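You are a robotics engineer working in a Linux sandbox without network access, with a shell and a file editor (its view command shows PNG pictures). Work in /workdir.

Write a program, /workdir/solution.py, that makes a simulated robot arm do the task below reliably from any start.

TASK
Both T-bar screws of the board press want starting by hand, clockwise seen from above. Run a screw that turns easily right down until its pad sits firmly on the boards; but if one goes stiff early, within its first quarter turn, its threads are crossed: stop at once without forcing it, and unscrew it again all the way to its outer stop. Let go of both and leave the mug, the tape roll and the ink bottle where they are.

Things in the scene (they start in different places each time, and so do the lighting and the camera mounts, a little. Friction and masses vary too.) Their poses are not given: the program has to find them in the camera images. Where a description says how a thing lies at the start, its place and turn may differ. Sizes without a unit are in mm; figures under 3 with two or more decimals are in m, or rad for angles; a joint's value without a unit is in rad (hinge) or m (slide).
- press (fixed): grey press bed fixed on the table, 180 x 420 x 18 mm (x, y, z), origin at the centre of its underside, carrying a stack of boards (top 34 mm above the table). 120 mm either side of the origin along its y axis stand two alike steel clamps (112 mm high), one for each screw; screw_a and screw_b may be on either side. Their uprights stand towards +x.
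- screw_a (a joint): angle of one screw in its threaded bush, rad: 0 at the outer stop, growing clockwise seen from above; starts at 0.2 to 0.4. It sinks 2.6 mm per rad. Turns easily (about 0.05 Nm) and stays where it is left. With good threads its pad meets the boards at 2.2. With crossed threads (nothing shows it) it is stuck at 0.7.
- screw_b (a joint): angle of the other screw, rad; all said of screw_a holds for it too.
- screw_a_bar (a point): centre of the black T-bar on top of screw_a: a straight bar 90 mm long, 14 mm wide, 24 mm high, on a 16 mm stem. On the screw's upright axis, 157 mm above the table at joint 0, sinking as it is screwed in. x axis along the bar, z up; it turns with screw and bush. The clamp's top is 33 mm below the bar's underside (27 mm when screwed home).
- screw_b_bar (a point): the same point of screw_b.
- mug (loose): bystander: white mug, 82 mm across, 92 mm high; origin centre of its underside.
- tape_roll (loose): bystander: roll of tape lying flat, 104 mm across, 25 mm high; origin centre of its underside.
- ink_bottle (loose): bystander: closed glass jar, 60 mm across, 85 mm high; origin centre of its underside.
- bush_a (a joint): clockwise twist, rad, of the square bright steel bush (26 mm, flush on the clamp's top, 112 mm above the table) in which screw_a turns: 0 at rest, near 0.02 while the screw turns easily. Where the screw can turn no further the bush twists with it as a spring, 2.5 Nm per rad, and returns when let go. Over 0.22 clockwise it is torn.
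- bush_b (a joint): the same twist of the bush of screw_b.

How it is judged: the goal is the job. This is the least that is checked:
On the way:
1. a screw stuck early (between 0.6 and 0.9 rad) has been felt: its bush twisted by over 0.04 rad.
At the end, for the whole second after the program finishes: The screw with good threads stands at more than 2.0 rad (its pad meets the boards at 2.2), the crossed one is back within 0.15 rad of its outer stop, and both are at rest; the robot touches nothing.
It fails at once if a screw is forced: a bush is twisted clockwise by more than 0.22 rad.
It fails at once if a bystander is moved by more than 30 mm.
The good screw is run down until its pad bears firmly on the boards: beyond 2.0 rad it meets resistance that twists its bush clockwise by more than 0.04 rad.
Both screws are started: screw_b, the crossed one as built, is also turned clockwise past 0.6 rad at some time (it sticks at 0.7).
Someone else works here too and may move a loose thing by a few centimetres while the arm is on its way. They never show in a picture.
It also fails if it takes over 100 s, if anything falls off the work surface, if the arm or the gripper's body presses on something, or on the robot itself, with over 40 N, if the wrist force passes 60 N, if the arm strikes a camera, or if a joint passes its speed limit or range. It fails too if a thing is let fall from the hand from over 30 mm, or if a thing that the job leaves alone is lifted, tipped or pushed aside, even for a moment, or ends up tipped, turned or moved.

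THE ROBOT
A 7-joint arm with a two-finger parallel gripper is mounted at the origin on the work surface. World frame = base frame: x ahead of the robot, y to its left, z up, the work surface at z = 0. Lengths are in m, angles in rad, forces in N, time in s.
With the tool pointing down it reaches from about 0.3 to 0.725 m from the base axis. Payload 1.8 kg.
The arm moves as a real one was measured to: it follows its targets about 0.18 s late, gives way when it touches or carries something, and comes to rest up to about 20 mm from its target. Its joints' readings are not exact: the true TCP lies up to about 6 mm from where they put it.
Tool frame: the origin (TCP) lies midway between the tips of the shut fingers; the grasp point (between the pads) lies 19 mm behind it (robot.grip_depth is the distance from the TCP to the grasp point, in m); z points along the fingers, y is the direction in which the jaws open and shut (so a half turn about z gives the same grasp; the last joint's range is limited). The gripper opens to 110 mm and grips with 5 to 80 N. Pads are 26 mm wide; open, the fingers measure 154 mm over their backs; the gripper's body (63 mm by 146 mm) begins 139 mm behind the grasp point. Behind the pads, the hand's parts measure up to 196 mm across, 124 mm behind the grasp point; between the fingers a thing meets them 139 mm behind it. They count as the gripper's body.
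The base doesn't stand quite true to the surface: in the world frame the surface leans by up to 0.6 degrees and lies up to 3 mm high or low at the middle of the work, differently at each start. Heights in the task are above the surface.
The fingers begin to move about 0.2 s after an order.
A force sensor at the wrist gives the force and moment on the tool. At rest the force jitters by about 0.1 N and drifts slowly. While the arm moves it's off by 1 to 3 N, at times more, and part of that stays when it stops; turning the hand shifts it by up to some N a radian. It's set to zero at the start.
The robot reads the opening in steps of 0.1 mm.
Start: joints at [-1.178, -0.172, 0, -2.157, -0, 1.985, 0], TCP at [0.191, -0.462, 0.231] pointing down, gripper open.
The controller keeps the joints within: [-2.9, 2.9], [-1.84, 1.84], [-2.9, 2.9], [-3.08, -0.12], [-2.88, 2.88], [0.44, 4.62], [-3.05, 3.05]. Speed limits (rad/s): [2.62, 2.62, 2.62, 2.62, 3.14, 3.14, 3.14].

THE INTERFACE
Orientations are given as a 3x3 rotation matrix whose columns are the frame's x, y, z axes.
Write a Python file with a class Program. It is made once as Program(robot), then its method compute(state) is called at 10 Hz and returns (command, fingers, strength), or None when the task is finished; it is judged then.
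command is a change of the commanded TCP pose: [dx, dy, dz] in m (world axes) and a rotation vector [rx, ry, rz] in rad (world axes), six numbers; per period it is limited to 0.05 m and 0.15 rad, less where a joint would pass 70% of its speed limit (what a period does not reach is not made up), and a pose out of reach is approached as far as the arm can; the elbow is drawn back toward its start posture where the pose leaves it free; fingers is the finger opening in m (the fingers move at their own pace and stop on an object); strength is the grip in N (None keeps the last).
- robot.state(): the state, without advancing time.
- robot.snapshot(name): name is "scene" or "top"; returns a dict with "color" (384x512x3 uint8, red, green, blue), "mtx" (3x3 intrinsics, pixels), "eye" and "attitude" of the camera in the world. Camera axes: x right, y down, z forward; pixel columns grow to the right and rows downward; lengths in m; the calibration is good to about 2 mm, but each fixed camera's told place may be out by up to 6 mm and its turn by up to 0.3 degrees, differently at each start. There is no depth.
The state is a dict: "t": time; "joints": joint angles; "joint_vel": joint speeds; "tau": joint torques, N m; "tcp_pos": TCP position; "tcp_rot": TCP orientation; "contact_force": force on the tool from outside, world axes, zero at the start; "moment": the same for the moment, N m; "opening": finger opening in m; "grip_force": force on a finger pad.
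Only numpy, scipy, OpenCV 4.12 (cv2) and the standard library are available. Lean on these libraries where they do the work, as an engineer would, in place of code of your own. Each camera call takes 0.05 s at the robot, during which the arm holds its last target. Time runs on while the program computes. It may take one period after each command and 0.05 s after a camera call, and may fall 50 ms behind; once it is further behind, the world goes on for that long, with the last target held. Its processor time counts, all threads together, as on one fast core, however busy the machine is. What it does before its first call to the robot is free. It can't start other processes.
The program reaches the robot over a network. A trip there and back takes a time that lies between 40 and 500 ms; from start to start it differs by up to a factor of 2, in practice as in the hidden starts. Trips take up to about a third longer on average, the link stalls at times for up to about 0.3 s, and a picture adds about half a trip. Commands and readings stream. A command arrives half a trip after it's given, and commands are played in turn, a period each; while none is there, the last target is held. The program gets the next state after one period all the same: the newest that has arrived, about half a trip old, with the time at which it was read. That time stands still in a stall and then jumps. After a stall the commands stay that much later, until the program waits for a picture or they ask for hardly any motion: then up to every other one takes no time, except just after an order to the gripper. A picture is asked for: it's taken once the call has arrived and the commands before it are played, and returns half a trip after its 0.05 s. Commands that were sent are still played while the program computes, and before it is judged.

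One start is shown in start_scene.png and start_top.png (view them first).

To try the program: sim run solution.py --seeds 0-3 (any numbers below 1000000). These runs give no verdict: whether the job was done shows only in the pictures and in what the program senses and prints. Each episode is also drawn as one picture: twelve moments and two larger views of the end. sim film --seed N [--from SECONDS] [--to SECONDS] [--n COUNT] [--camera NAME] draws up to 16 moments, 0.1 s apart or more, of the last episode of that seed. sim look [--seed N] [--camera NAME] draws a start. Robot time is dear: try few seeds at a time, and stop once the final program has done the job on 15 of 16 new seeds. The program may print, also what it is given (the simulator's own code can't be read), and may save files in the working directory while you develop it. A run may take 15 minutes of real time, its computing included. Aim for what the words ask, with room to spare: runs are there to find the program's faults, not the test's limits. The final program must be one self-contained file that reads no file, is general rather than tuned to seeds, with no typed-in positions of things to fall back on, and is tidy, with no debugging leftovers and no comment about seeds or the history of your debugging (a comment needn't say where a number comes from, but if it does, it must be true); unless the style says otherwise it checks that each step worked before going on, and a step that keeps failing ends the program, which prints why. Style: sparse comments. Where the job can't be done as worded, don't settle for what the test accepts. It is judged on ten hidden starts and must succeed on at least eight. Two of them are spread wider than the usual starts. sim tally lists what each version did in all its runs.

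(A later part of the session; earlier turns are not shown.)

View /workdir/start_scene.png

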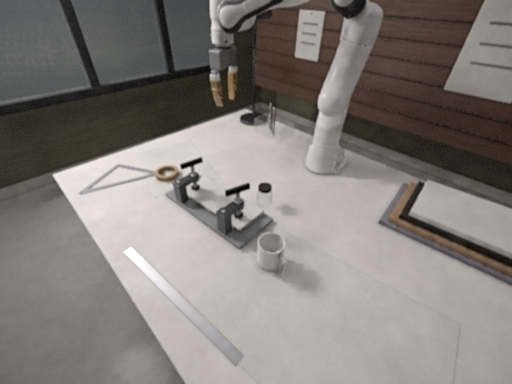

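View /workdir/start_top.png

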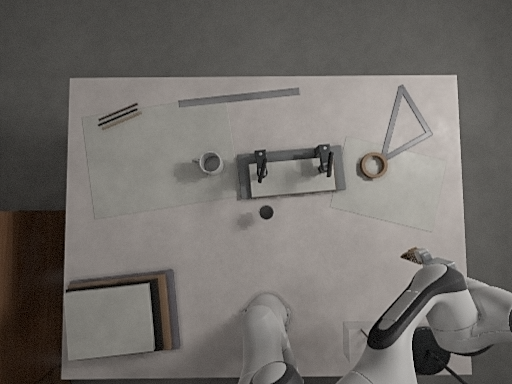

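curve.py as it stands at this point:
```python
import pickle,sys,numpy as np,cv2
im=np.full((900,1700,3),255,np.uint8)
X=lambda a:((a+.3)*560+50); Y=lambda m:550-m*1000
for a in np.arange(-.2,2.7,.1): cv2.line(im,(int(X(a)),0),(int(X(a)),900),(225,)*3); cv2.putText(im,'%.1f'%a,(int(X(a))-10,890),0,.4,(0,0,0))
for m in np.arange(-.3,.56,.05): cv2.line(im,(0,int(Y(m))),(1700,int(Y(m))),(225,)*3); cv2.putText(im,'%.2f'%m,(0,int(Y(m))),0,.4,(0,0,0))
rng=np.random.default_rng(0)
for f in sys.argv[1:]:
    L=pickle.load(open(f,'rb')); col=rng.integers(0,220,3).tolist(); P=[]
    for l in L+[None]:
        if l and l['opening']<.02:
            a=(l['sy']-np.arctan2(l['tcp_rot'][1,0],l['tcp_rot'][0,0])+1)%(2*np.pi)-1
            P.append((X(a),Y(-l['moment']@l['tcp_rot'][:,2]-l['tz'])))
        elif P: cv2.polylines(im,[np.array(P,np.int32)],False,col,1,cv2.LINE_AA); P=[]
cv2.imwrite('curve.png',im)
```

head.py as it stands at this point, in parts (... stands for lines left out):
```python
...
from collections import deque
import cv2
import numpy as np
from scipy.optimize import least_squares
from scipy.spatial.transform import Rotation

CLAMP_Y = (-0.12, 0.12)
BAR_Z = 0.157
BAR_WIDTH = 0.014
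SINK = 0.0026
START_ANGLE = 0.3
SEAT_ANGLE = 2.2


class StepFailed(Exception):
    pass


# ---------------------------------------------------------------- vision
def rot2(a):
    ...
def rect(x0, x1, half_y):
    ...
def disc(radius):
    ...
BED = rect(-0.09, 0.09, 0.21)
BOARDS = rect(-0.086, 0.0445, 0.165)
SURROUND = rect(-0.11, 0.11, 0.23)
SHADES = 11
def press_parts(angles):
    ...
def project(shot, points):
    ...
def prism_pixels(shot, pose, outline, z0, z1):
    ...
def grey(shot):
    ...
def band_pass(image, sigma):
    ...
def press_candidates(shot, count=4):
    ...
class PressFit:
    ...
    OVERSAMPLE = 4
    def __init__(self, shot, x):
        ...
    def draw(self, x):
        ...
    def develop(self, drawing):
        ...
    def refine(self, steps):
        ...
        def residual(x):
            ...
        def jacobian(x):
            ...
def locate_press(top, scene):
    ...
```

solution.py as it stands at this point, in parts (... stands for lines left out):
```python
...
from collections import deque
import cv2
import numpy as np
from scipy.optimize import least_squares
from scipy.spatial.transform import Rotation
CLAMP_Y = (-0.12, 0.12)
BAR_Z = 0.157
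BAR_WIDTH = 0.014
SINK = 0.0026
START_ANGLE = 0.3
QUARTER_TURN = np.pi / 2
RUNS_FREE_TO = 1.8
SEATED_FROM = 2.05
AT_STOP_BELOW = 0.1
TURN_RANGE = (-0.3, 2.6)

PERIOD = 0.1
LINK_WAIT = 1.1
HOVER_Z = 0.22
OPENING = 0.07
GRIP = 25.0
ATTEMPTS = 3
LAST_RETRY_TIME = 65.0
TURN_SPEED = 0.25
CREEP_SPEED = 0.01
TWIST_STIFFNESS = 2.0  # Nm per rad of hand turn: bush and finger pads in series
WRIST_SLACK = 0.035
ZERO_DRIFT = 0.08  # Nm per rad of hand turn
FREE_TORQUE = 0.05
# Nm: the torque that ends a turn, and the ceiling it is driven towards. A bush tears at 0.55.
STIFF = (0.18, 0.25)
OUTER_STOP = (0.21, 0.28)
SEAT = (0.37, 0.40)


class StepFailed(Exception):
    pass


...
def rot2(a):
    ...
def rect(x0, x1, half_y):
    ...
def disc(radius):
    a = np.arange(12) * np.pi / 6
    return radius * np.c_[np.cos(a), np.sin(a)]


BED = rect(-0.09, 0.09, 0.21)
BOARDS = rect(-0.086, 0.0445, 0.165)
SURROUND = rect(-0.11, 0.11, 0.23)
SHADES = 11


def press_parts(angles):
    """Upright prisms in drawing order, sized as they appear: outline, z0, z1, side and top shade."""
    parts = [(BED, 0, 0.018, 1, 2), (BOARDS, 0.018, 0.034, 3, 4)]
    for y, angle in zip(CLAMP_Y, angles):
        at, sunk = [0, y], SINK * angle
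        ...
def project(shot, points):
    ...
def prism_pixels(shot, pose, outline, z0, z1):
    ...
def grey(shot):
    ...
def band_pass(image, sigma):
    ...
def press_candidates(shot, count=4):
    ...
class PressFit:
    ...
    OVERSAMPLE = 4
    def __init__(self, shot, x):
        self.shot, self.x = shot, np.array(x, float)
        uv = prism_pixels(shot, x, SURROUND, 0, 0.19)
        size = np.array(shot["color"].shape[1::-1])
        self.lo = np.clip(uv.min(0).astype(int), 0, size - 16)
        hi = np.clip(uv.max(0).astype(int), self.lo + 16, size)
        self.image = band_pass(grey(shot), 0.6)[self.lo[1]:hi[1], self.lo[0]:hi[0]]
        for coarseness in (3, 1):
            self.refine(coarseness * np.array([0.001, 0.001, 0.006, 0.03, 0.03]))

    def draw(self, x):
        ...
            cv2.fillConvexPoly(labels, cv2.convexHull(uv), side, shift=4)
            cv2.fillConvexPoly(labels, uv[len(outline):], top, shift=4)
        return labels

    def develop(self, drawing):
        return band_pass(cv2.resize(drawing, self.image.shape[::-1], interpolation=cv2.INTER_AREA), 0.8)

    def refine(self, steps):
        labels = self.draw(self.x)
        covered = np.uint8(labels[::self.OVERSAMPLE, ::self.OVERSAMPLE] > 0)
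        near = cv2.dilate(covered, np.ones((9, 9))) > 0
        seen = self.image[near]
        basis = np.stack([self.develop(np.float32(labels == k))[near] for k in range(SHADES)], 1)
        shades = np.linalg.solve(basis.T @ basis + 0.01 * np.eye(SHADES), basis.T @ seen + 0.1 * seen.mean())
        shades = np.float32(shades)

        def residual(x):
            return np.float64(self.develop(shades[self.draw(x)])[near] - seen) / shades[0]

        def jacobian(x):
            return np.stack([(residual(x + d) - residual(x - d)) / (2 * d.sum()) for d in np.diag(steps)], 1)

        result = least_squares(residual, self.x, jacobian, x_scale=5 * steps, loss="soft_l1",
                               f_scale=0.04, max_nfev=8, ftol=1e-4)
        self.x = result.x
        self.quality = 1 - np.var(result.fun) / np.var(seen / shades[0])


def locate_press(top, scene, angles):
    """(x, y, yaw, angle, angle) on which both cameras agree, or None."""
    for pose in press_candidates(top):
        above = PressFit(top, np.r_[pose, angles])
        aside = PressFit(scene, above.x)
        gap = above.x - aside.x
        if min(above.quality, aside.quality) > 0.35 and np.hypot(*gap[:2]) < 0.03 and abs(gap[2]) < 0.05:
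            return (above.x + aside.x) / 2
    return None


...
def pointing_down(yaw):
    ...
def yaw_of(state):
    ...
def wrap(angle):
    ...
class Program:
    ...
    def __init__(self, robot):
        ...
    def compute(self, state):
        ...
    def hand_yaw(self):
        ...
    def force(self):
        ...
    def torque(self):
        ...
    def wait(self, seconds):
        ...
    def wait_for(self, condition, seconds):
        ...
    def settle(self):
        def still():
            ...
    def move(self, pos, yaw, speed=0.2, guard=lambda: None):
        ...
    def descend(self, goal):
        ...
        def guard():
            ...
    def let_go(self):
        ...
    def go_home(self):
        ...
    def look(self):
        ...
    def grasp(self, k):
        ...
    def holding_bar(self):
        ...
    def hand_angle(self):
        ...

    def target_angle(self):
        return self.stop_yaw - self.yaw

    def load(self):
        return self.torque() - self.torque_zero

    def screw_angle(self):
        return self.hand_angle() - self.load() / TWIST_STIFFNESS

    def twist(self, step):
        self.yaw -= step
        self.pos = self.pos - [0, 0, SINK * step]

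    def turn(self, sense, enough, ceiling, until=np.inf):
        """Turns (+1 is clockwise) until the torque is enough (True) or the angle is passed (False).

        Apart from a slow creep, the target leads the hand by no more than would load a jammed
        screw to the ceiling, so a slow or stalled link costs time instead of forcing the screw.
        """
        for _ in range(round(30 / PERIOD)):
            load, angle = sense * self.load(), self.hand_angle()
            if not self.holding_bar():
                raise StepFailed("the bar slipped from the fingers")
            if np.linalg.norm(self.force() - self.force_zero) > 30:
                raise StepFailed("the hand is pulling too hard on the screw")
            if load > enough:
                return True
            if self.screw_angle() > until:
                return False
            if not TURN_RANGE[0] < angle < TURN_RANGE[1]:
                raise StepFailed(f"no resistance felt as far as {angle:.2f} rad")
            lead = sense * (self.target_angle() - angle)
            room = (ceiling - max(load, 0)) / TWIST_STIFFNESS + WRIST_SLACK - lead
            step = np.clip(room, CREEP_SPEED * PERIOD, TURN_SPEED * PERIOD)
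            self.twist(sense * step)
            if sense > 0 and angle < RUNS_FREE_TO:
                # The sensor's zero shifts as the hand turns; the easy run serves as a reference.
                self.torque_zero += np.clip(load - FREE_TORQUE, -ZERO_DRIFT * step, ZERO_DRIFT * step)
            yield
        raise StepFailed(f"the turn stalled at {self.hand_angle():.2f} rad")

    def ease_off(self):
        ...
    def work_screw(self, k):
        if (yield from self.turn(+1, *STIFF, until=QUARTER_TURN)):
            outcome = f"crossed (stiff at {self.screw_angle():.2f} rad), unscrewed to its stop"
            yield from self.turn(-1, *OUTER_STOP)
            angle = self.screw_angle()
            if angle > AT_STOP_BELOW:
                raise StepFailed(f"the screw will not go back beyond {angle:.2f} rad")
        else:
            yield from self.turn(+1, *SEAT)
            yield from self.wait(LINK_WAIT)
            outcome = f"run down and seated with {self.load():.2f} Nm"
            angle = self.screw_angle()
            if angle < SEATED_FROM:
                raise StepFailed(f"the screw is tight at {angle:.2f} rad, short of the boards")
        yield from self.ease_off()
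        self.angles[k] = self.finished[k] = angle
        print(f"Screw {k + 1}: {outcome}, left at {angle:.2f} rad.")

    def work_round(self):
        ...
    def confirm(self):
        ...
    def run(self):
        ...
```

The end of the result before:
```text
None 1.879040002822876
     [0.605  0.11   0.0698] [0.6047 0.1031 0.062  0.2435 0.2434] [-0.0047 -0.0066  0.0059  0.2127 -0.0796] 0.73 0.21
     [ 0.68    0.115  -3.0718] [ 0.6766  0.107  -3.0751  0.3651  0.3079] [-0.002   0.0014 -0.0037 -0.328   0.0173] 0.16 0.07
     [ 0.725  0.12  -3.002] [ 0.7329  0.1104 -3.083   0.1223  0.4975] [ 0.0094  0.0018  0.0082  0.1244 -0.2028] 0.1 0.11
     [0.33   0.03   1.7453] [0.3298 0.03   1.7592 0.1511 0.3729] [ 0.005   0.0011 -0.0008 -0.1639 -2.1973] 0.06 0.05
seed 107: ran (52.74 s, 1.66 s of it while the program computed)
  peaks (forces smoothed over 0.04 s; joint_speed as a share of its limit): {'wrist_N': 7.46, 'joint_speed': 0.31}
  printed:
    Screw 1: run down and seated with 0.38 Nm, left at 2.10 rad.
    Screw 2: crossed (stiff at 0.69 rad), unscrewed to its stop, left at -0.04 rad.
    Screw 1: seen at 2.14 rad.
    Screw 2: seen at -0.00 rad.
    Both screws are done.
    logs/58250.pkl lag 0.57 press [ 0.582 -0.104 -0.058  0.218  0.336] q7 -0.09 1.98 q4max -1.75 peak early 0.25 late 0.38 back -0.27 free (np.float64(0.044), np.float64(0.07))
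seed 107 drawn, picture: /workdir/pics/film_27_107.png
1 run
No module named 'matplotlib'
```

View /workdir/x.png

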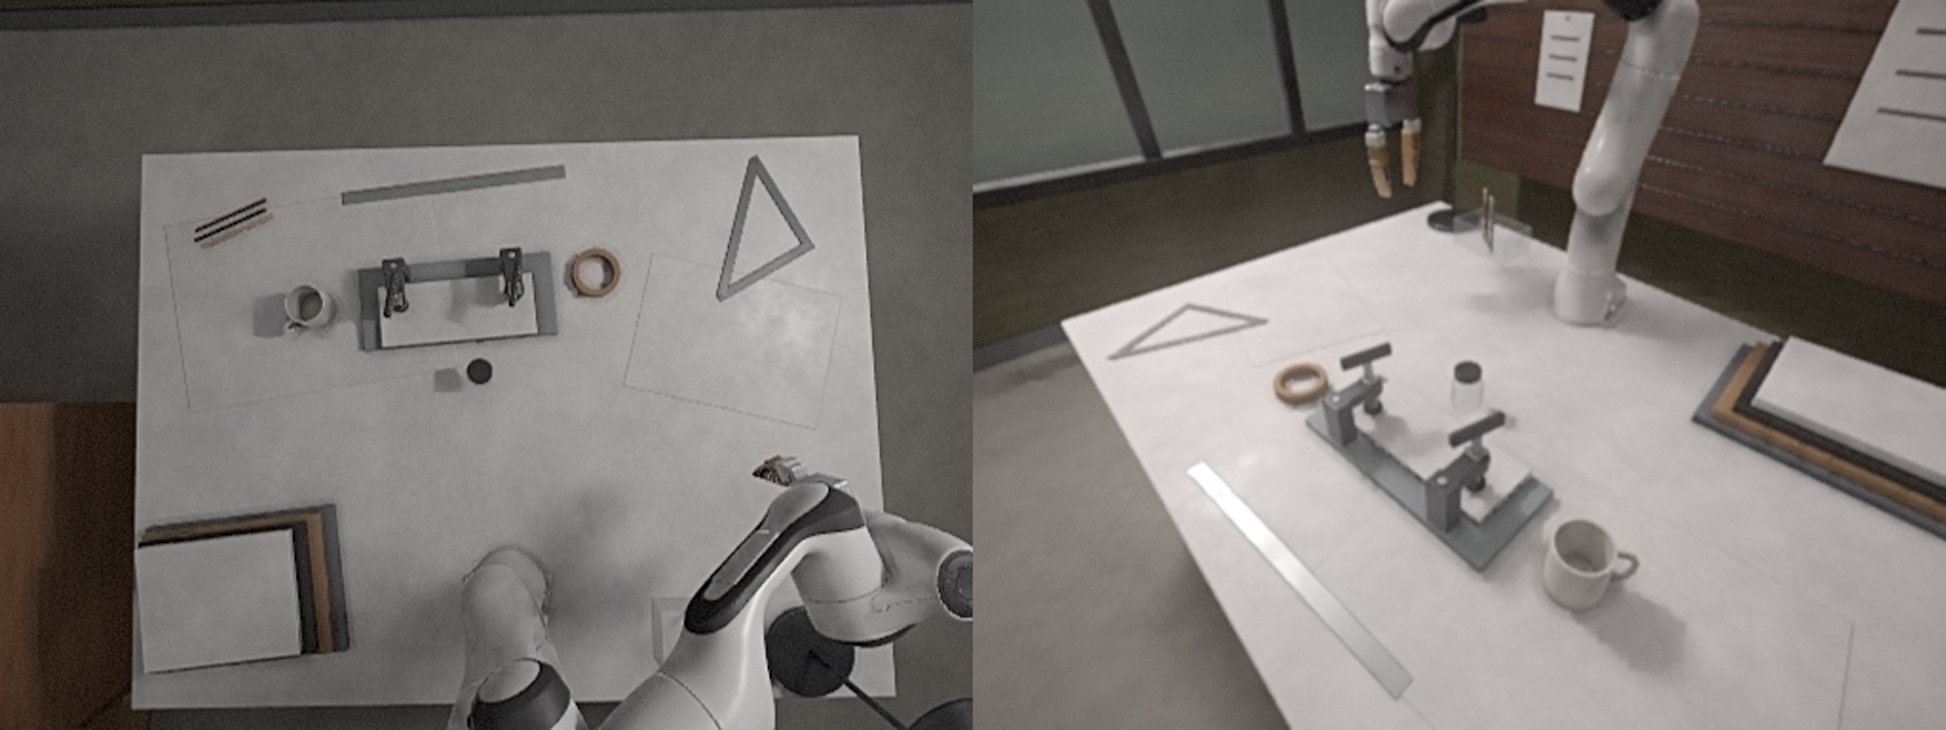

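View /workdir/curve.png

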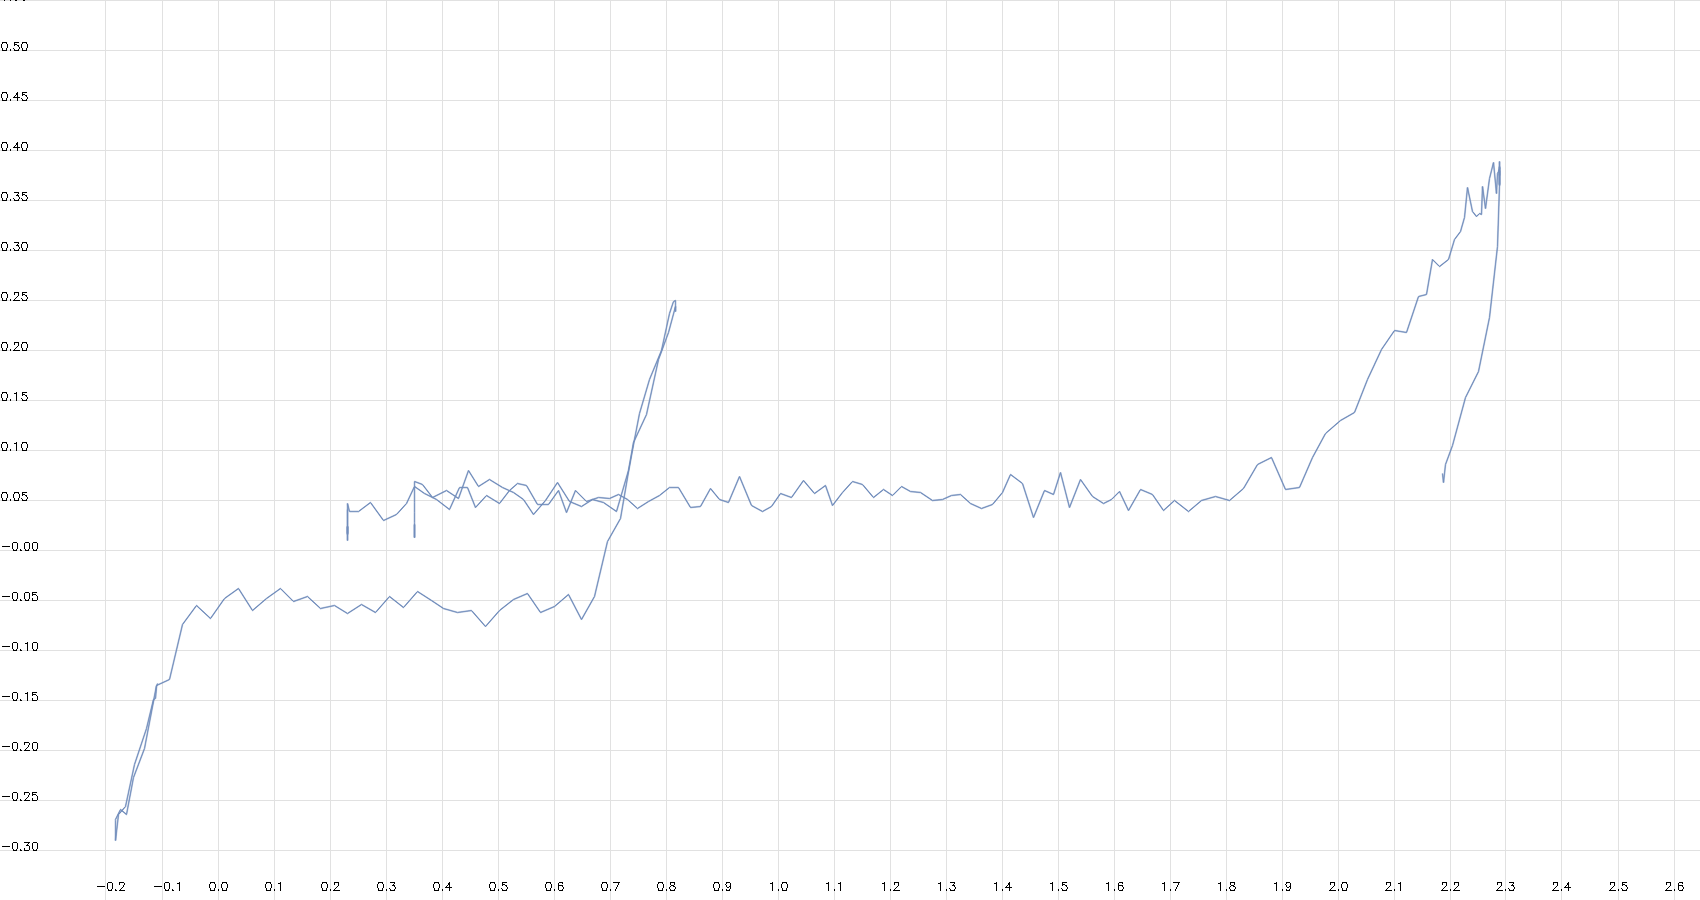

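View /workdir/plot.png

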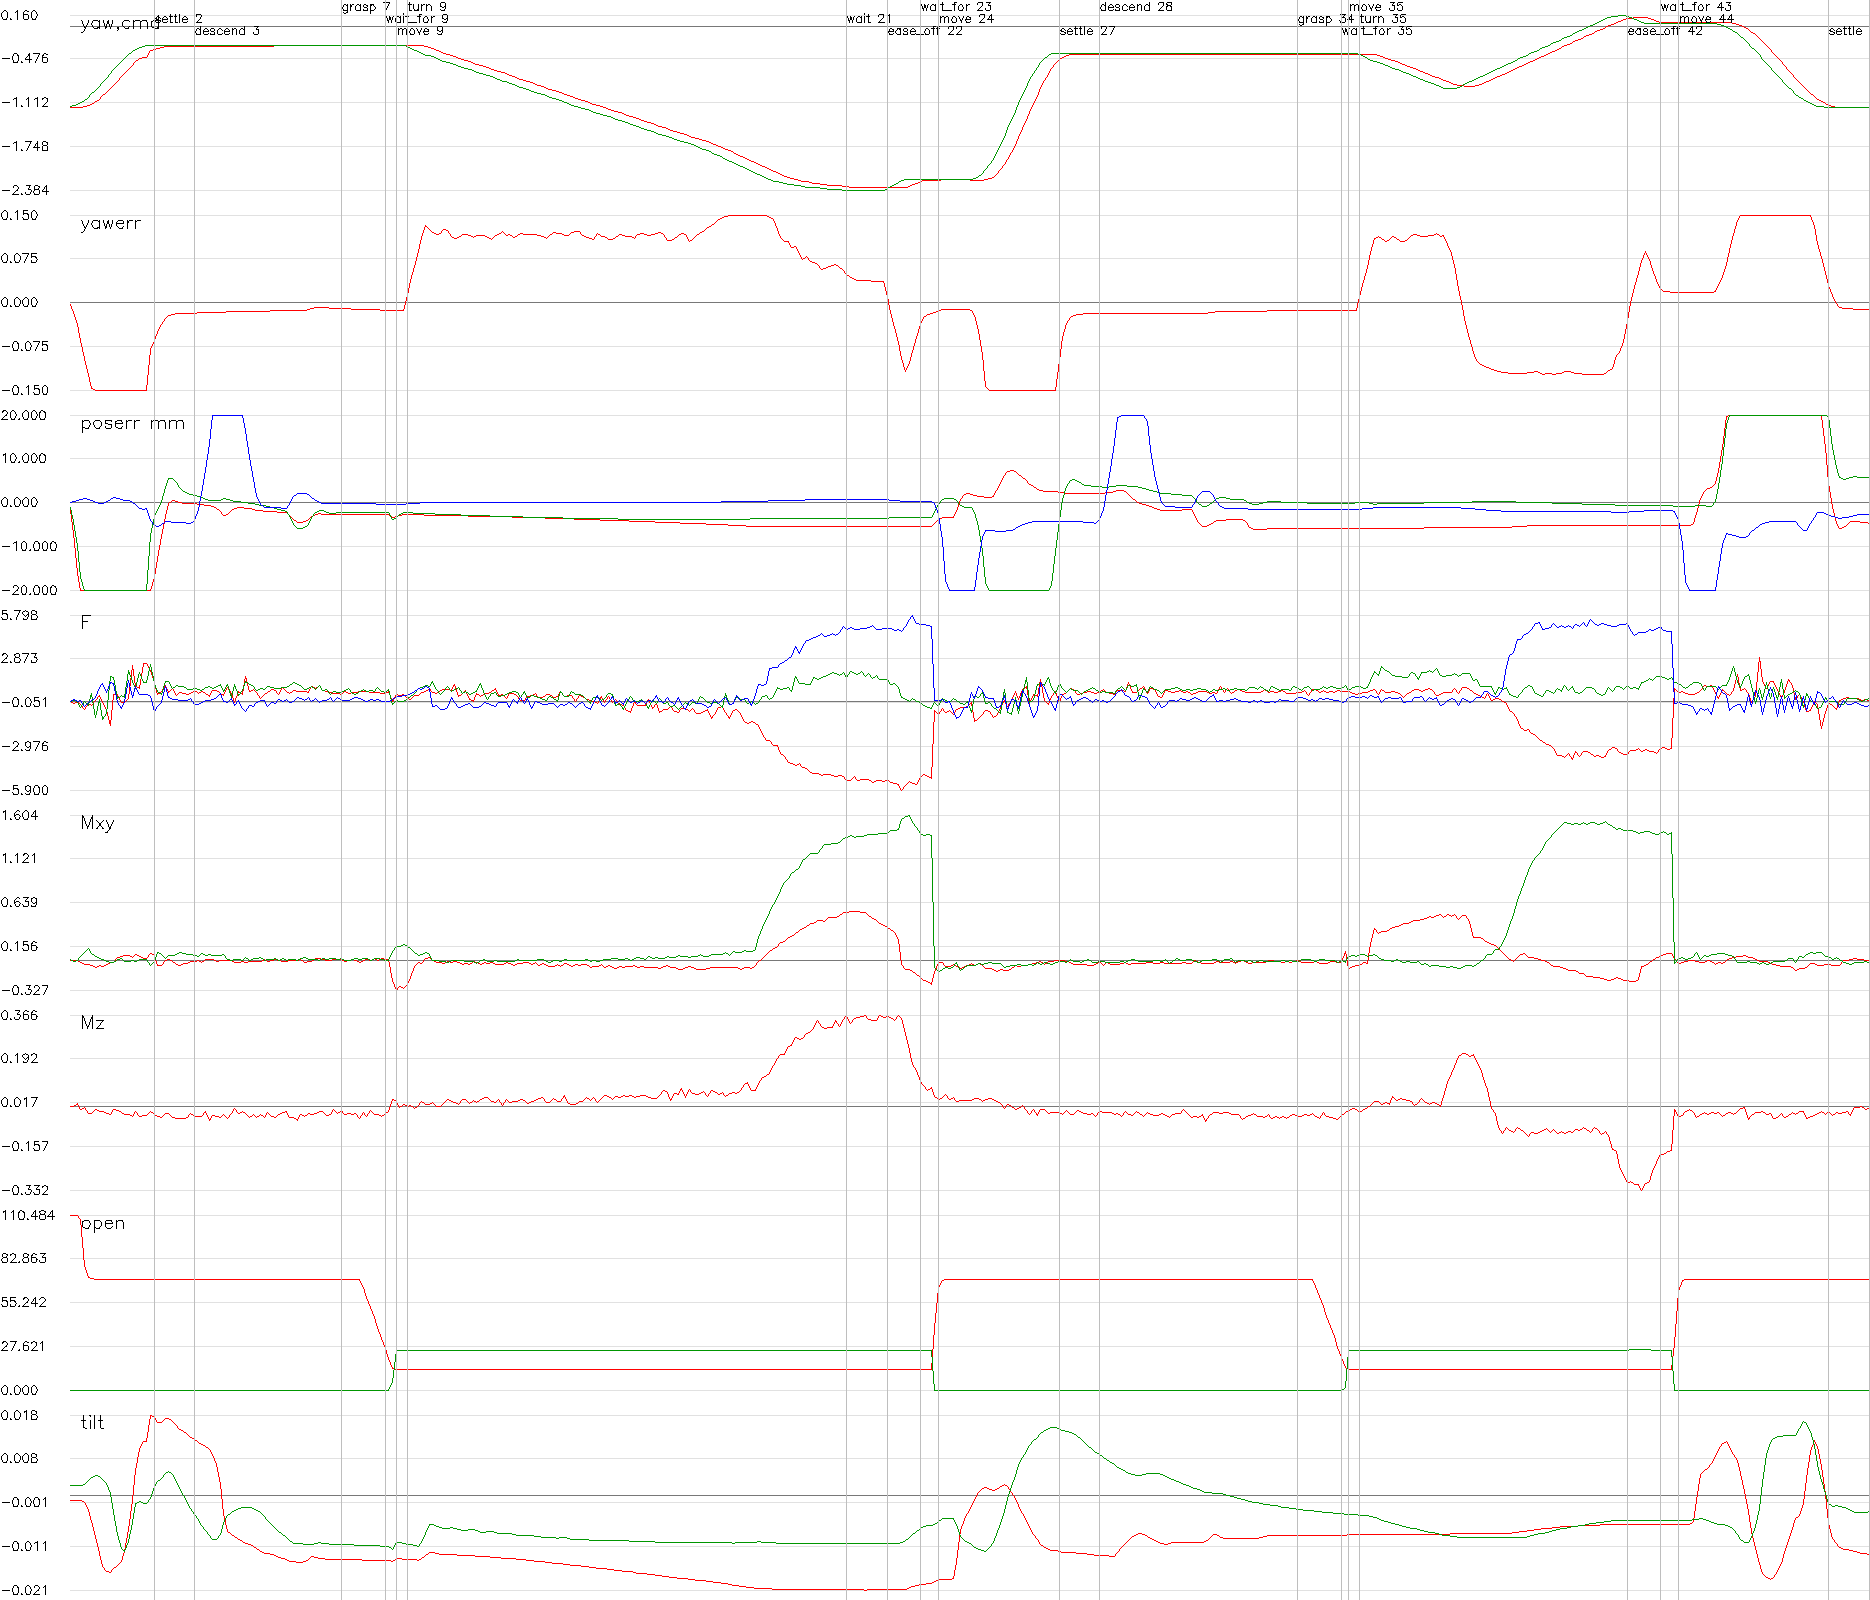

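```bash
cd /workdir; python3 - <<'E'
s=open('solution.py').read()
def rep(a,b):
    global s
    assert s.count(a)==1,a
    s=s.replace(a,b)
rep("SHADES = 11\n","TYPICAL_SHADES = np.float32([1, 0.45, 0.55, 0.6, 1, 0.3, 0.4, 0.2, 0.7, 0.2, 0.3])\nSHADES = len(TYPICAL_SHADES)\n")
rep("        for coarseness in (3, 1):","        self.align()\n        for coarseness in (3, 1):")
rep("    def refine(self, steps):",'''    def align(self):
        """Slides the drawing to its best match nearby, as the cameras' told poses are inexact."""
        margin = 10
        template = self.develop(TYPICAL_SHADES[self.draw(self.x)])
        padded = cv2.copyMakeBorder(self.image, *[margin] * 4, cv2.BORDER_REPLICATE)
        best = cv2.minMaxLoc(cv2.matchTemplate(padded, template, cv2.TM_CCOEFF_NORMED))[3]
        uv = project(self.shot, np.r_[self.x[:2], 0.07] + 0.01 * np.eye(4, 3, -1)[:3])
        self.x[:2] += 0.01 * np.linalg.solve((uv[1:] - uv[0]).T, np.subtract(best, margin))

    def refine(self, steps):''')
rep("np.eye(4, 3, -1)[:3]","np.eye(3, k=-1)")
rep("np.hypot(*gap[:2]) < 0.03","np.hypot(*gap[:2]) < 0.035")
rep("SEATED_FROM = 2.05","SEAT_ANGLE = 2.2\nSEATED_FROM = 2.05")
rep("SEAT = (0.37, 0.40)","SEAT = (0.35, 0.38)")
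rep("    def screw_angle(self):",'''    def seat_load(self):
        """The felt torque, drawn towards the one implied by the hand's angle past the seat."""
        implied = TWIST_STIFFNESS * (self.hand_angle() - SEAT_ANGLE)
        return self.load() + np.clip((implied - self.load()) / 2, -0.06, 0.06)

    def screw_angle(self):''')
rep("def turn(self, sense, enough","def turn(self, sense, gauge, enough")
rep("sense * self.load(), self.hand_angle()","sense * gauge(), self.hand_angle()")
rep("                self.torque_zero += np.clip(load - FREE_TORQUE, -ZERO_DRIFT * step, ZERO_DRIFT * step)","                drift = ZERO_DRIFT * step\n                self.torque_zero += np.clip(self.load() - FREE_TORQUE, -drift, drift)")
rep("+1, *STIFF","+1, self.load, *STIFF"); rep("-1, *OUTER","-1, self.load, *OUTER"); rep("+1, *SEAT","+1, self.seat_load, *SEAT")
open('solution.py','w').write(s)
E
cat > tv2.py <<'E'
from solution import *
import glob,pickle,time
np.set_printoptions(precision=4,suppress=True,linewidth=160)
rng=np.random.default_rng(0)
for f in glob.glob('data/*')+sorted(glob.glob('old/*')):
    d=pickle.load(open(f,'rb')); T,S=d['top'][0],d['scene'][0]
    p=press_candidates(T)[0]; a=PressFit(T,np.r_[p,.3,.3]); b=PressFit(S,a.x)
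    e=[]
    for ang in np.arange(6)*np.pi/3:
        c=PressFit(S,b.x*[1,1,1,0,0]+[.025*np.cos(ang),.025*np.sin(ang),rng.uniform(-.015,.015),.3,.3]); e.append([np.hypot(*(c.x-b.x)[:2]),np.abs(c.x-b.x)[3:].max(),-c.quality])
    print(a.x,b.x-a.x,round(a.quality,2),round(b.quality,2),np.max(e,0))
E
OMP_NUM_THREADS=1 python3 tv2.py; rm logs/*; cat solution.py dbg.py > exp.py; sim run exp.py --seeds 105,107 | grep -v drawn; python3 curve.py logs/*
```

View /workdir/curve.png

```text
[0.6041 0.103  0.0623 0.2435 0.2534] [-0.0109 -0.013   0.0114 -0.0094  0.0026] 0.74 0.74 [ 0.0005  0.015  -0.7418]
[ 0.655   0.117  -0.0736  0.3943  0.2574] [ 0.0129 -0.0011  0.0004 -0.0105 -0.0085] 0.79 0.66 [ 0.0008  0.0166 -0.643 ]
[ 0.5598 -0.1209 -0.316   0.3067  0.3718] [ 0.0037  0.0078 -0.0018  0.0522 -0.0461] 0.74 0.65 [ 0.0002  0.0119 -0.6532]
[ 0.4357 -0.1195 -0.1251  0.3169  0.2516] [-0.0027  0.0048  0.0019  0.0991  0.0097] 0.68 0.68 [ 0.0007  0.0302 -0.6762]
[ 0.6002 -0.0148 -0.3002  0.1937  0.3612] [-0.0026 -0.0049  0.0044  0.0042 -0.0317] 0.71 0.71 [ 0.0002  0.021  -0.7101]
[ 0.5788  0.0573 -0.3979  0.3845  0.3609] [ 0.0028 -0.0031  0.0088  0.032   0.0223] 0.77 0.57 [ 0.0026  0.0801 -0.4459]
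[ 0.5278  0.0149 -0.1256  0.3762  0.3671] [-0.004  -0.0059  0.0062 -0.0506  0.0187] 0.74 0.72 [ 0.0007  0.0291 -0.7195]
[ 0.5402 -0.0248 -0.1782  0.3928  0.429 ] [ 0.0028 -0.0024  0.0025 -0.0757 -0.0427] 0.64 0.64 [ 0.0004  0.0041 -0.6329]
[ 0.5624  0.0912 -0.3679  0.2716  0.2705] [-0.0025  0.0019 -0.0025  0.0201  0.0195] 0.73 0.75 [ 0.0001  0.0031 -0.7494]
seed 105: ran (57.86 s, 1.83 s of it while the program computed)
  peaks (forces smoothed over 0.04 s; joint_speed as a share of its limit): {'wrist_N': 6.66, 'joint_speed': 0.31}
  printed:
    Screw 1: run down and seated with 0.43 Nm, left at 2.15 rad.
    Screw 2: crossed (stiff at 0.69 rad), unscrewed to its stop, left at -0.01 rad.
    Screw 1: seen at 2.18 rad.
    Screw 2: seen at -0.00 rad.
    Both screws are done.
    logs/59857.pkl lag 0.73 press [0.599 0.096 0.068 0.236 0.256] q7 -0.00 2.26 q4max -1.71 peak early 0.24 late 0.44 back -0.27 free (np.float64(0.048), np.float64(0.076))
seed 107: ran (54.25 s, 1.67 s of it while the program computed)
  peaks (forces smoothed over 0.04 s; joint_speed as a share of its limit): {'wrist_N': 8.25, 'joint_speed': 0.31}
  printed:
    Screw 1: run down and seated with 0.42 Nm, left at 2.13 rad.
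    Screw 2: crossed (stiff at 0.70 rad), unscrewed to its stop, left at -0.02 rad.
    Screw 1: seen at 2.17 rad.
    Screw 2: seen at -0.00 rad.
    Both screws are done.
    logs/58320.pkl lag 0.61 press [ 0.583 -0.104 -0.059  0.209  0.345] q7 -0.09 2.04 q4max -1.75 peak early 0.26 late 0.43 back -0.27 free (np.float64(0.045), np.float64(0.07))
2 run
```

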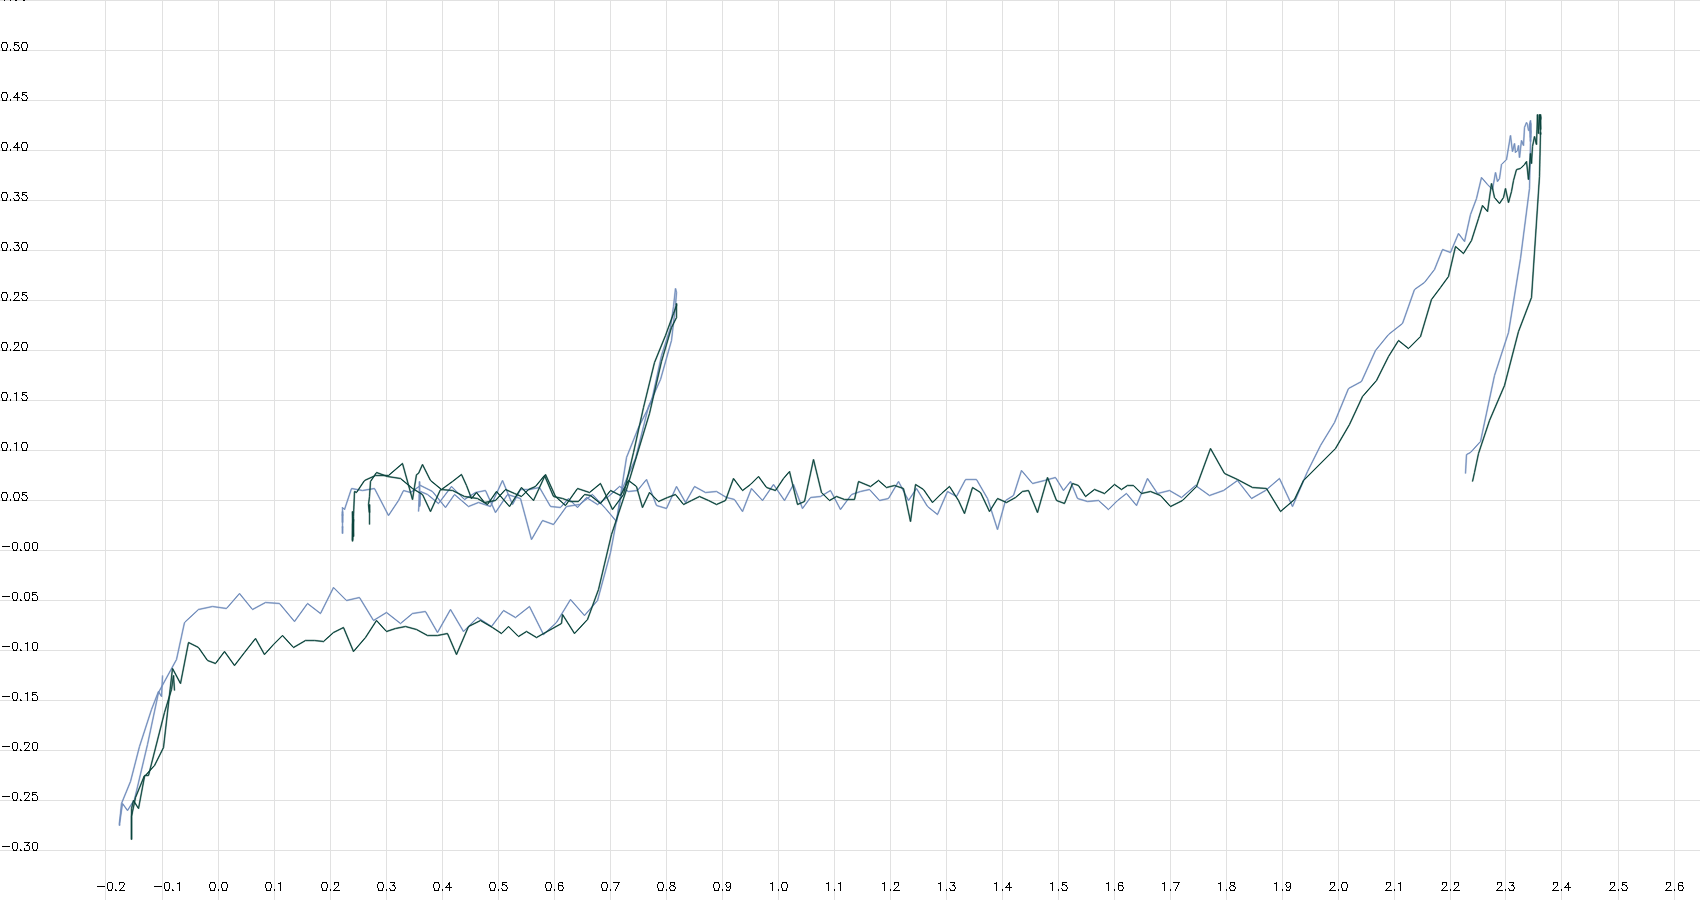

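```bash
cd /workdir; sim run solution.py --seeds 200-207 | grep -v -e drawn -e printed
```

```text
seed 200: ran (52.28 s, 1.65 s of it while the program computed)
  peaks (forces smoothed over 0.04 s; joint_speed as a share of its limit): {'wrist_N': 3.79, 'joint_speed': 0.39}
    Screw 1: crossed (stiff at 0.69 rad), unscrewed to its stop, left at -0.03 rad.
    Screw 2: run down and seated with 0.43 Nm, left at 2.15 rad.
    Screw 1: seen at -0.01 rad.
    Screw 2: seen at 2.25 rad.
    Both screws are done.
seed 201: ran (55.38 s, 1.71 s of it while the program computed)
  peaks (forces smoothed over 0.04 s; joint_speed as a share of its limit): {'wrist_N': 10.38, 'joint_speed': 0.33}
    Screw 1: crossed (stiff at 0.69 rad), unscrewed to its stop, left at -0.03 rad.
    Screw 2: run down and seated with 0.44 Nm, left at 2.14 rad.
    Screw 1: seen at -0.02 rad.
    Screw 2: seen at 2.21 rad.
    Both screws are done.
seed 202: ran (52.35 s, 1.74 s of it while the program computed)
  peaks (forces smoothed over 0.04 s; joint_speed as a share of its limit): {'wrist_N': 8.48, 'joint_speed': 0.31}
    Screw 1: run down and seated with 0.43 Nm, left at 2.14 rad.
    Screw 2: crossed (stiff at 0.69 rad), unscrewed to its stop, left at -0.03 rad.
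    Screw 1: seen at 2.21 rad.
    Screw 2: seen at 0.00 rad.
    Both screws are done.
seed 203: ran (52.5 s, 1.64 s of it while the program computed)
  peaks (forces smoothed over 0.04 s; joint_speed as a share of its limit): {'wrist_N': 6.12, 'joint_speed': 0.36}
    Screw 1: crossed (stiff at 0.68 rad), unscrewed to its stop, left at -0.04 rad.
    Screw 2: run down and seated with 0.40 Nm, left at 2.17 rad.
    Screw 1: seen at -0.03 rad.
    Screw 2: seen at 2.20 rad.
    Both screws are done.
seed 204: ran (51.34 s, 1.79 s of it while the program computed)
  peaks (forces smoothed over 0.04 s; joint_speed as a share of its limit): {'wrist_N': 4.99, 'joint_speed': 0.31}
    Screw 1: crossed (stiff at 0.70 rad), unscrewed to its stop, left at -0.02 rad.
    Screw 2: run down and seated with 0.42 Nm, left at 2.16 rad.
    Screw 1: seen at -0.03 rad.
    Screw 2: seen at 2.23 rad.
    Both screws are done.
seed 205: ran (52.13 s, 1.66 s of it while the program computed)
  peaks (forces smoothed over 0.04 s; joint_speed as a share of its limit): {'wrist_N': 7.09, 'joint_speed': 0.33}
    Screw 1: crossed (stiff at 0.68 rad), unscrewed to its stop, left at -0.04 rad.
    Screw 2: run down and seated with 0.43 Nm, left at 2.15 rad.
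    Screw 1: seen at -0.05 rad.
    Screw 2: seen at 2.19 rad.
    Both screws are done.
seed 206: ran (53.19 s, 1.76 s of it while the program computed)
  peaks (forces smoothed over 0.04 s; joint_speed as a share of its limit): {'wrist_N': 7.25, 'joint_speed': 0.32}
    Screw 1: run down and seated with 0.41 Nm, left at 2.16 rad.
    Screw 2: crossed (stiff at 0.69 rad), unscrewed to its stop, left at -0.02 rad.
    Screw 1: seen at 2.20 rad.
    Screw 2: seen at -0.01 rad.
    Both screws are done.
seed 207: ran (55.28 s, 1.77 s of it while the program computed)
  peaks (forces smoothed over 0.04 s; joint_speed as a share of its limit): {'wrist_N': 7.13, 'joint_speed': 0.33}
    Screw 1: run down and seated with 0.39 Nm, left at 2.18 rad.
    Screw 2: crossed (stiff at 0.69 rad), unscrewed to its stop, left at 0.00 rad.
    Screw 1: seen at 2.17 rad.
    Screw 2: seen at -0.01 rad.
    Both screws are done.
8 run
```

```bash
cd /workdir; sim run solution.py --seeds 208-215 | grep -v -e drawn -e printed; sim tally; cp $(ls -t pics/film_*_212.png | head -1) last.png; sed -n '300,460p' solution.py
```

View /workdir/last.png

```text
seed 208: ran (55.56 s, 1.78 s of it while the program computed)
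  peaks (forces smoothed over 0.04 s; joint_speed as a share of its limit): {'wrist_N': 6.87, 'joint_speed': 0.31}
    Screw 1: run down and seated with 0.42 Nm, left at 2.16 rad.
    Screw 2: crossed (stiff at 0.68 rad), unscrewed to its stop, left at -0.02 rad.
    Screw 1: seen at 2.21 rad.
    Screw 2: seen at 0.00 rad.
    Both screws are done.
seed 209: ran (56.28 s, 1.69 s of it while the program computed)
  peaks (forces smoothed over 0.04 s; joint_speed as a share of its limit): {'wrist_N': 6.51, 'joint_speed': 0.31}
    Screw 1: run down and seated with 0.43 Nm, left at 2.14 rad.
    Screw 2: crossed (stiff at 0.70 rad), unscrewed to its stop, left at -0.03 rad.
    Screw 1: seen at 2.20 rad.
    Screw 2: seen at 0.00 rad.
    Both screws are done.
seed 210: ran (49.93 s, 1.77 s of it while the program computed)
  peaks (forces smoothed over 0.04 s; joint_speed as a share of its limit): {'wrist_N': 7.53, 'joint_speed': 0.28}
    Screw 1: run down and seated with 0.43 Nm, left at 2.15 rad.
    Screw 2: crossed (stiff at 0.69 rad), unscrewed to its stop, left at -0.03 rad.
    Screw 1: seen at 2.21 rad.
    Screw 2: seen at 0.01 rad.
    Both screws are done.
seed 211: ran (52.37 s, 1.73 s of it while the program computed)
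  peaks (forces smoothed over 0.04 s; joint_speed as a share of its limit): {'wrist_N': 3.9, 'joint_speed': 0.31}
    Screw 1: crossed (stiff at 0.68 rad), unscrewed to its stop, left at -0.02 rad.
    Screw 2: run down and seated with 0.43 Nm, left at 2.15 rad.
    Screw 1: seen at -0.01 rad.
    Screw 2: seen at 2.21 rad.
    Both screws are done.
seed 212: ran (53.79 s, 1.69 s of it while the program computed)
  peaks (forces smoothed over 0.04 s; joint_speed as a share of its limit): {'wrist_N': 6.99, 'joint_speed': 0.32}
    Screw 1: run down and seated with 0.39 Nm, left at 2.19 rad.
    Screw 2: crossed (stiff at 0.69 rad), unscrewed to its stop, left at 0.00 rad.
    Screw 1: seen at 2.17 rad.
    Screw 2: seen at -0.00 rad.
    Both screws are done.
seed 213: ran (51.18 s, 1.67 s of it while the program computed)
  peaks (forces smoothed over 0.04 s; joint_speed as a share of its limit): {'wrist_N': 5.71, 'joint_speed': 0.32}
    Screw 1: crossed (stiff at 0.69 rad), unscrewed to its stop, left at -0.05 rad.
    Screw 2: run down and seated with 0.42 Nm, left at 2.16 rad.
    Screw 1: seen at -0.04 rad.
    Screw 2: seen at 2.25 rad.
    Both screws are done.
seed 214: ran (54.06 s, 1.68 s of it while the program computed)
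  peaks (forces smoothed over 0.04 s; joint_speed as a share of its limit): {'wrist_N': 7.18, 'joint_speed': 0.33}
    Screw 1: run down and seated with 0.41 Nm, left at 2.16 rad.
    Screw 2: crossed (stiff at 0.69 rad), unscrewed to its stop, left at -0.02 rad.
    Screw 1: seen at 2.20 rad.
    Screw 2: seen at 0.00 rad.
    Both screws are done.
seed 215: ran (51.88 s, 1.68 s of it while the program computed)
  peaks (forces smoothed over 0.04 s; joint_speed as a share of its limit): {'wrist_N': 5.54, 'joint_speed': 0.33}
    Screw 1: crossed (stiff at 0.68 rad), unscrewed to its stop, left at -0.03 rad.
    Screw 2: run down and seated with 0.40 Nm, left at 2.17 rad.
    Screw 1: seen at -0.02 rad.
    Screw 2: seen at 2.20 rad.
    Both screws are done.
8 run
version 1, cap.py: 9 runs, on seeds 0-7,105; peak wrist force 0 N, highest fall 0 mm, largest shift of a thing to be left alone 0 mm
version 2, exp.py: 1 runs, on seeds 0; peak wrist force 6 N, highest fall 0 mm, largest shift of a thing to be left alone 0 mm
version 3, exp.py: 1 runs, on seeds 1; peak wrist force 9 N, highest fall 0 mm, largest shift of a thing to be left alone 0 mm
version 4, exp.py: 4 runs, on seeds 2-5; peak wrist force 9 N, highest fall 0 mm, largest shift of a thing to be left alone 0 mm
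version 5, stress1.py: 1 runs, on seeds 6; peak wrist force 10 N, highest fall 0 mm, largest shift of a thing to be left alone 0 mm
version 6, stress2.py: 1 runs, on seeds 7; peak wrist force 58 N, highest fall 0 mm, largest shift of a thing to be left alone 0 mm
version 7, stress2.py: 1 runs, on seeds 7; peak wrist force 14 N, highest fall 0 mm, largest shift of a thing to be left alone 0 mm
version 8, solution.py: 8 runs, on seeds 100-107; peak wrist force 9 N, highest fall 0 mm, largest shift of a thing to be left alone 0 mm
version 9, exp.py: 1 runs, on seeds 107; peak wrist force 8 N, highest fall 0 mm, largest shift of a thing to be left alone 0 mm
version 10, exp.py: 2 runs, on seeds 105,107; peak wrist force 8 N, highest fall 0 mm, largest shift of a thing to be left alone 0 mm
version 11, solution.py as it stands: 16 runs, on seeds 200-215; peak wrist force 10 N, highest fall 0 mm, largest shift of a thing to be left alone 0 mm
            raise StepFailed("the fingers do not open")
        yield from self.move(np.r_[self.pos[:2], max(HOVER_Z, self.pos[2])], self.yaw, 0.08)

    def go_home(self):
        yield from self.move(*self.home)
        yield from self.settle()

    # ------------------------------------------------------------ the job

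    def look(self):
        for _ in range(ATTEMPTS):
            found = locate_press(self.robot.snapshot("top"), self.robot.snapshot("scene"), self.angles)
            if found is not None:
                self.press, self.angles = found[:3], list(found[3:])
                return
        raise StepFailed("the press cannot be found in the pictures")

    def grasp(self, k):
        axis = self.press[:2] + rot2(self.press[2]) @ [0, CLAMP_Y[k]]
        # Of the two equal grasps, take the one that keeps the last joint nearest mid-range.
        middle_yaw = self.press[2] - np.mean(TURN_RANGE)
        self.stop_yaw = self.press[2] + np.pi * round((np.arctan2(axis[1], axis[0]) - middle_yaw) / np.pi)
        yield from self.move(np.r_[axis, HOVER_Z], self.stop_yaw - self.angles[k])
        yield from self.settle()
        if np.linalg.norm(self.state["tcp_pos"][:2] - axis) > 0.025:
            raise StepFailed("the hand did not arrive above the bar")
        height = BAR_Z - SINK * self.angles[k] - self.robot.grip_depth + 0.003
        yield from self.descend(np.r_[axis, height])

        self.torque_zero, self.force_zero = self.torque(), self.force()
        before = self.state["tcp_pos"]
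        for opening in np.linspace(OPENING, 0, 12):
            self.fingers = opening
            yield
        if not (yield from self.wait_for(self.holding_bar, 3)):
            raise StepFailed(f"the fingers closed to {1000 * self.state['opening']:.0f} mm, not on the bar")
        # Closing has drawn the hand onto the bar: move the target after it.
        yield from self.move(self.pos + (self.state["tcp_pos"] - before) * [1, 1, 0], self.yaw)

    def holding_bar(self):
        return any(abs(s["opening"] - BAR_WIDTH) < 0.004 and s["grip_force"] > GRIP / 2 for s in self.recent)

    def hand_angle(self):
        return self.stop_yaw - self.hand_yaw()

    def target_angle(self):
        return self.stop_yaw - self.yaw

    def load(self):
        return self.torque() - self.torque_zero

    def seat_load(self):
        """The felt torque, drawn towards the one implied by the hand's angle past the seat."""
        implied = TWIST_STIFFNESS * (self.hand_angle() - SEAT_ANGLE)
        return self.load() + np.clip((implied - self.load()) / 2, -0.06, 0.06)

    def screw_angle(self):
        return self.hand_angle() - self.load() / TWIST_STIFFNESS

    def twist(self, step):
        self.yaw -= step
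        self.pos = self.pos - [0, 0, SINK * step]

    def turn(self, sense, gauge, enough, ceiling, until=np.inf):
        """Turns (+1 is clockwise) until the torque is enough (True) or the angle is passed (False).

        Apart from a slow creep, the target leads the hand by no more than would load a jammed
        screw to the ceiling, so a slow or stalled link costs time instead of forcing the screw.
        """
        for _ in range(round(30 / PERIOD)):
            load, angle = sense * gauge(), self.hand_angle()
            if not self.holding_bar():
                raise StepFailed("the bar slipped from the fingers")
            if np.linalg.norm(self.force() - self.force_zero) > 30:
                raise StepFailed("the hand is pulling too hard on the screw")
            if load > enough:
                return True
            if self.screw_angle() > until:
                return False
            if not TURN_RANGE[0] < angle < TURN_RANGE[1]:
                raise StepFailed(f"no resistance felt as far as {angle:.2f} rad")
            lead = sense * (self.target_angle() - angle)
            room = (ceiling - max(load, 0)) / TWIST_STIFFNESS + WRIST_SLACK - lead
            step = np.clip(room, CREEP_SPEED * PERIOD, TURN_SPEED * PERIOD)
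            self.twist(sense * step)
            if sense > 0 and angle < RUNS_FREE_TO:
                # The sensor's zero shifts as the hand turns; the easy run serves as a reference.
                drift = ZERO_DRIFT * step
                self.torque_zero += np.clip(self.load() - FREE_TORQUE, -drift, drift)
            yield
        raise StepFailed(f"the turn stalled at {self.hand_angle():.2f} rad")

    def ease_off(self):
        """Takes most of the twist out of the bush, but not so much that the screw is turned."""
        excess = 0.7 * (self.target_angle() - self.screw_angle())
        for _ in range(6):
            self.twist(-excess / 6)
            yield
        yield from self.wait(0.3)

    def work_screw(self, k):
        if (yield from self.turn(+1, self.load, *STIFF, until=QUARTER_TURN)):
            outcome = f"crossed (stiff at {self.screw_angle():.2f} rad), unscrewed to its stop"
            yield from self.turn(-1, self.load, *OUTER_STOP)
            angle = self.screw_angle()
            if angle > AT_STOP_BELOW:
                raise StepFailed(f"the screw will not go back beyond {angle:.2f} rad")
        else:
            yield from self.turn(+1, self.seat_load, *SEAT)
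            yield from self.wait(LINK_WAIT)
            outcome = f"run down and seated with {self.load():.2f} Nm"
            angle = self.screw_angle()
            if angle < SEATED_FROM:
                raise StepFailed(f"the screw is tight at {angle:.2f} rad, short of the boards")
        yield from self.ease_off()
        self.angles[k] = self.finished[k] = angle
        print(f"Screw {k + 1}: {outcome}, left at {angle:.2f} rad.")

    def work_round(self):
        for k in range(len(CLAMP_Y)):
            if k in self.finished:
                continue
            try:
                yield from self.grasp(k)
                yield from self.work_screw(k)
            except StepFailed as why:
                print(f"Screw {k + 1}: {why}.")
                if self.holding_bar():
                    self.angles[k] = self.screw_angle()
            yield from self.let_go()
        yield from self.go_home()

    def confirm(self):
        self.look()
        for k, felt in list(self.finished.items()):
            print(f"Screw {k + 1}: seen at {self.angles[k]:.2f} rad.")
            if abs(self.angles[k] - felt) > 0.2:
                del self.finished[k]
        return len(self.finished) == len(CLAMP_Y)

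    def run(self):
        try:
            self.look()
            for _ in range(ATTEMPTS):
                yield from self.work_round()
                if self.confirm():
                    print("Both screws are done.")
                    return
                if self.state["t"] > LAST_RETRY_TIME:
                    raise StepFailed("a screw is unfinished and there is no time for another try")
            raise StepFailed(f"a screw is unfinished after {ATTEMPTS} tries")
        except StepFailed as why:
            print(f"Stopped: {why}.")
```

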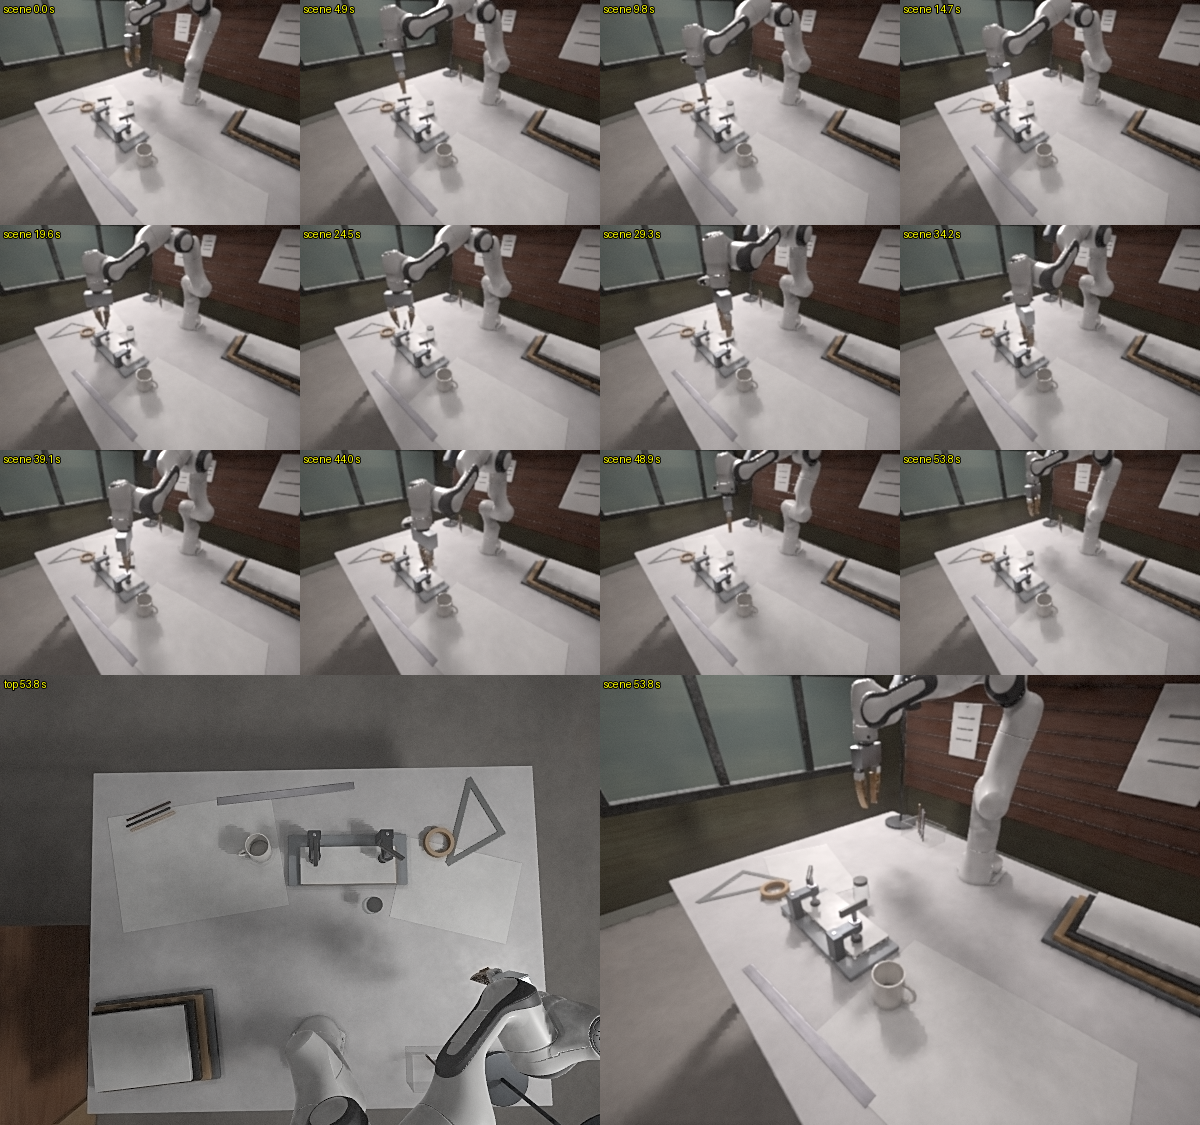

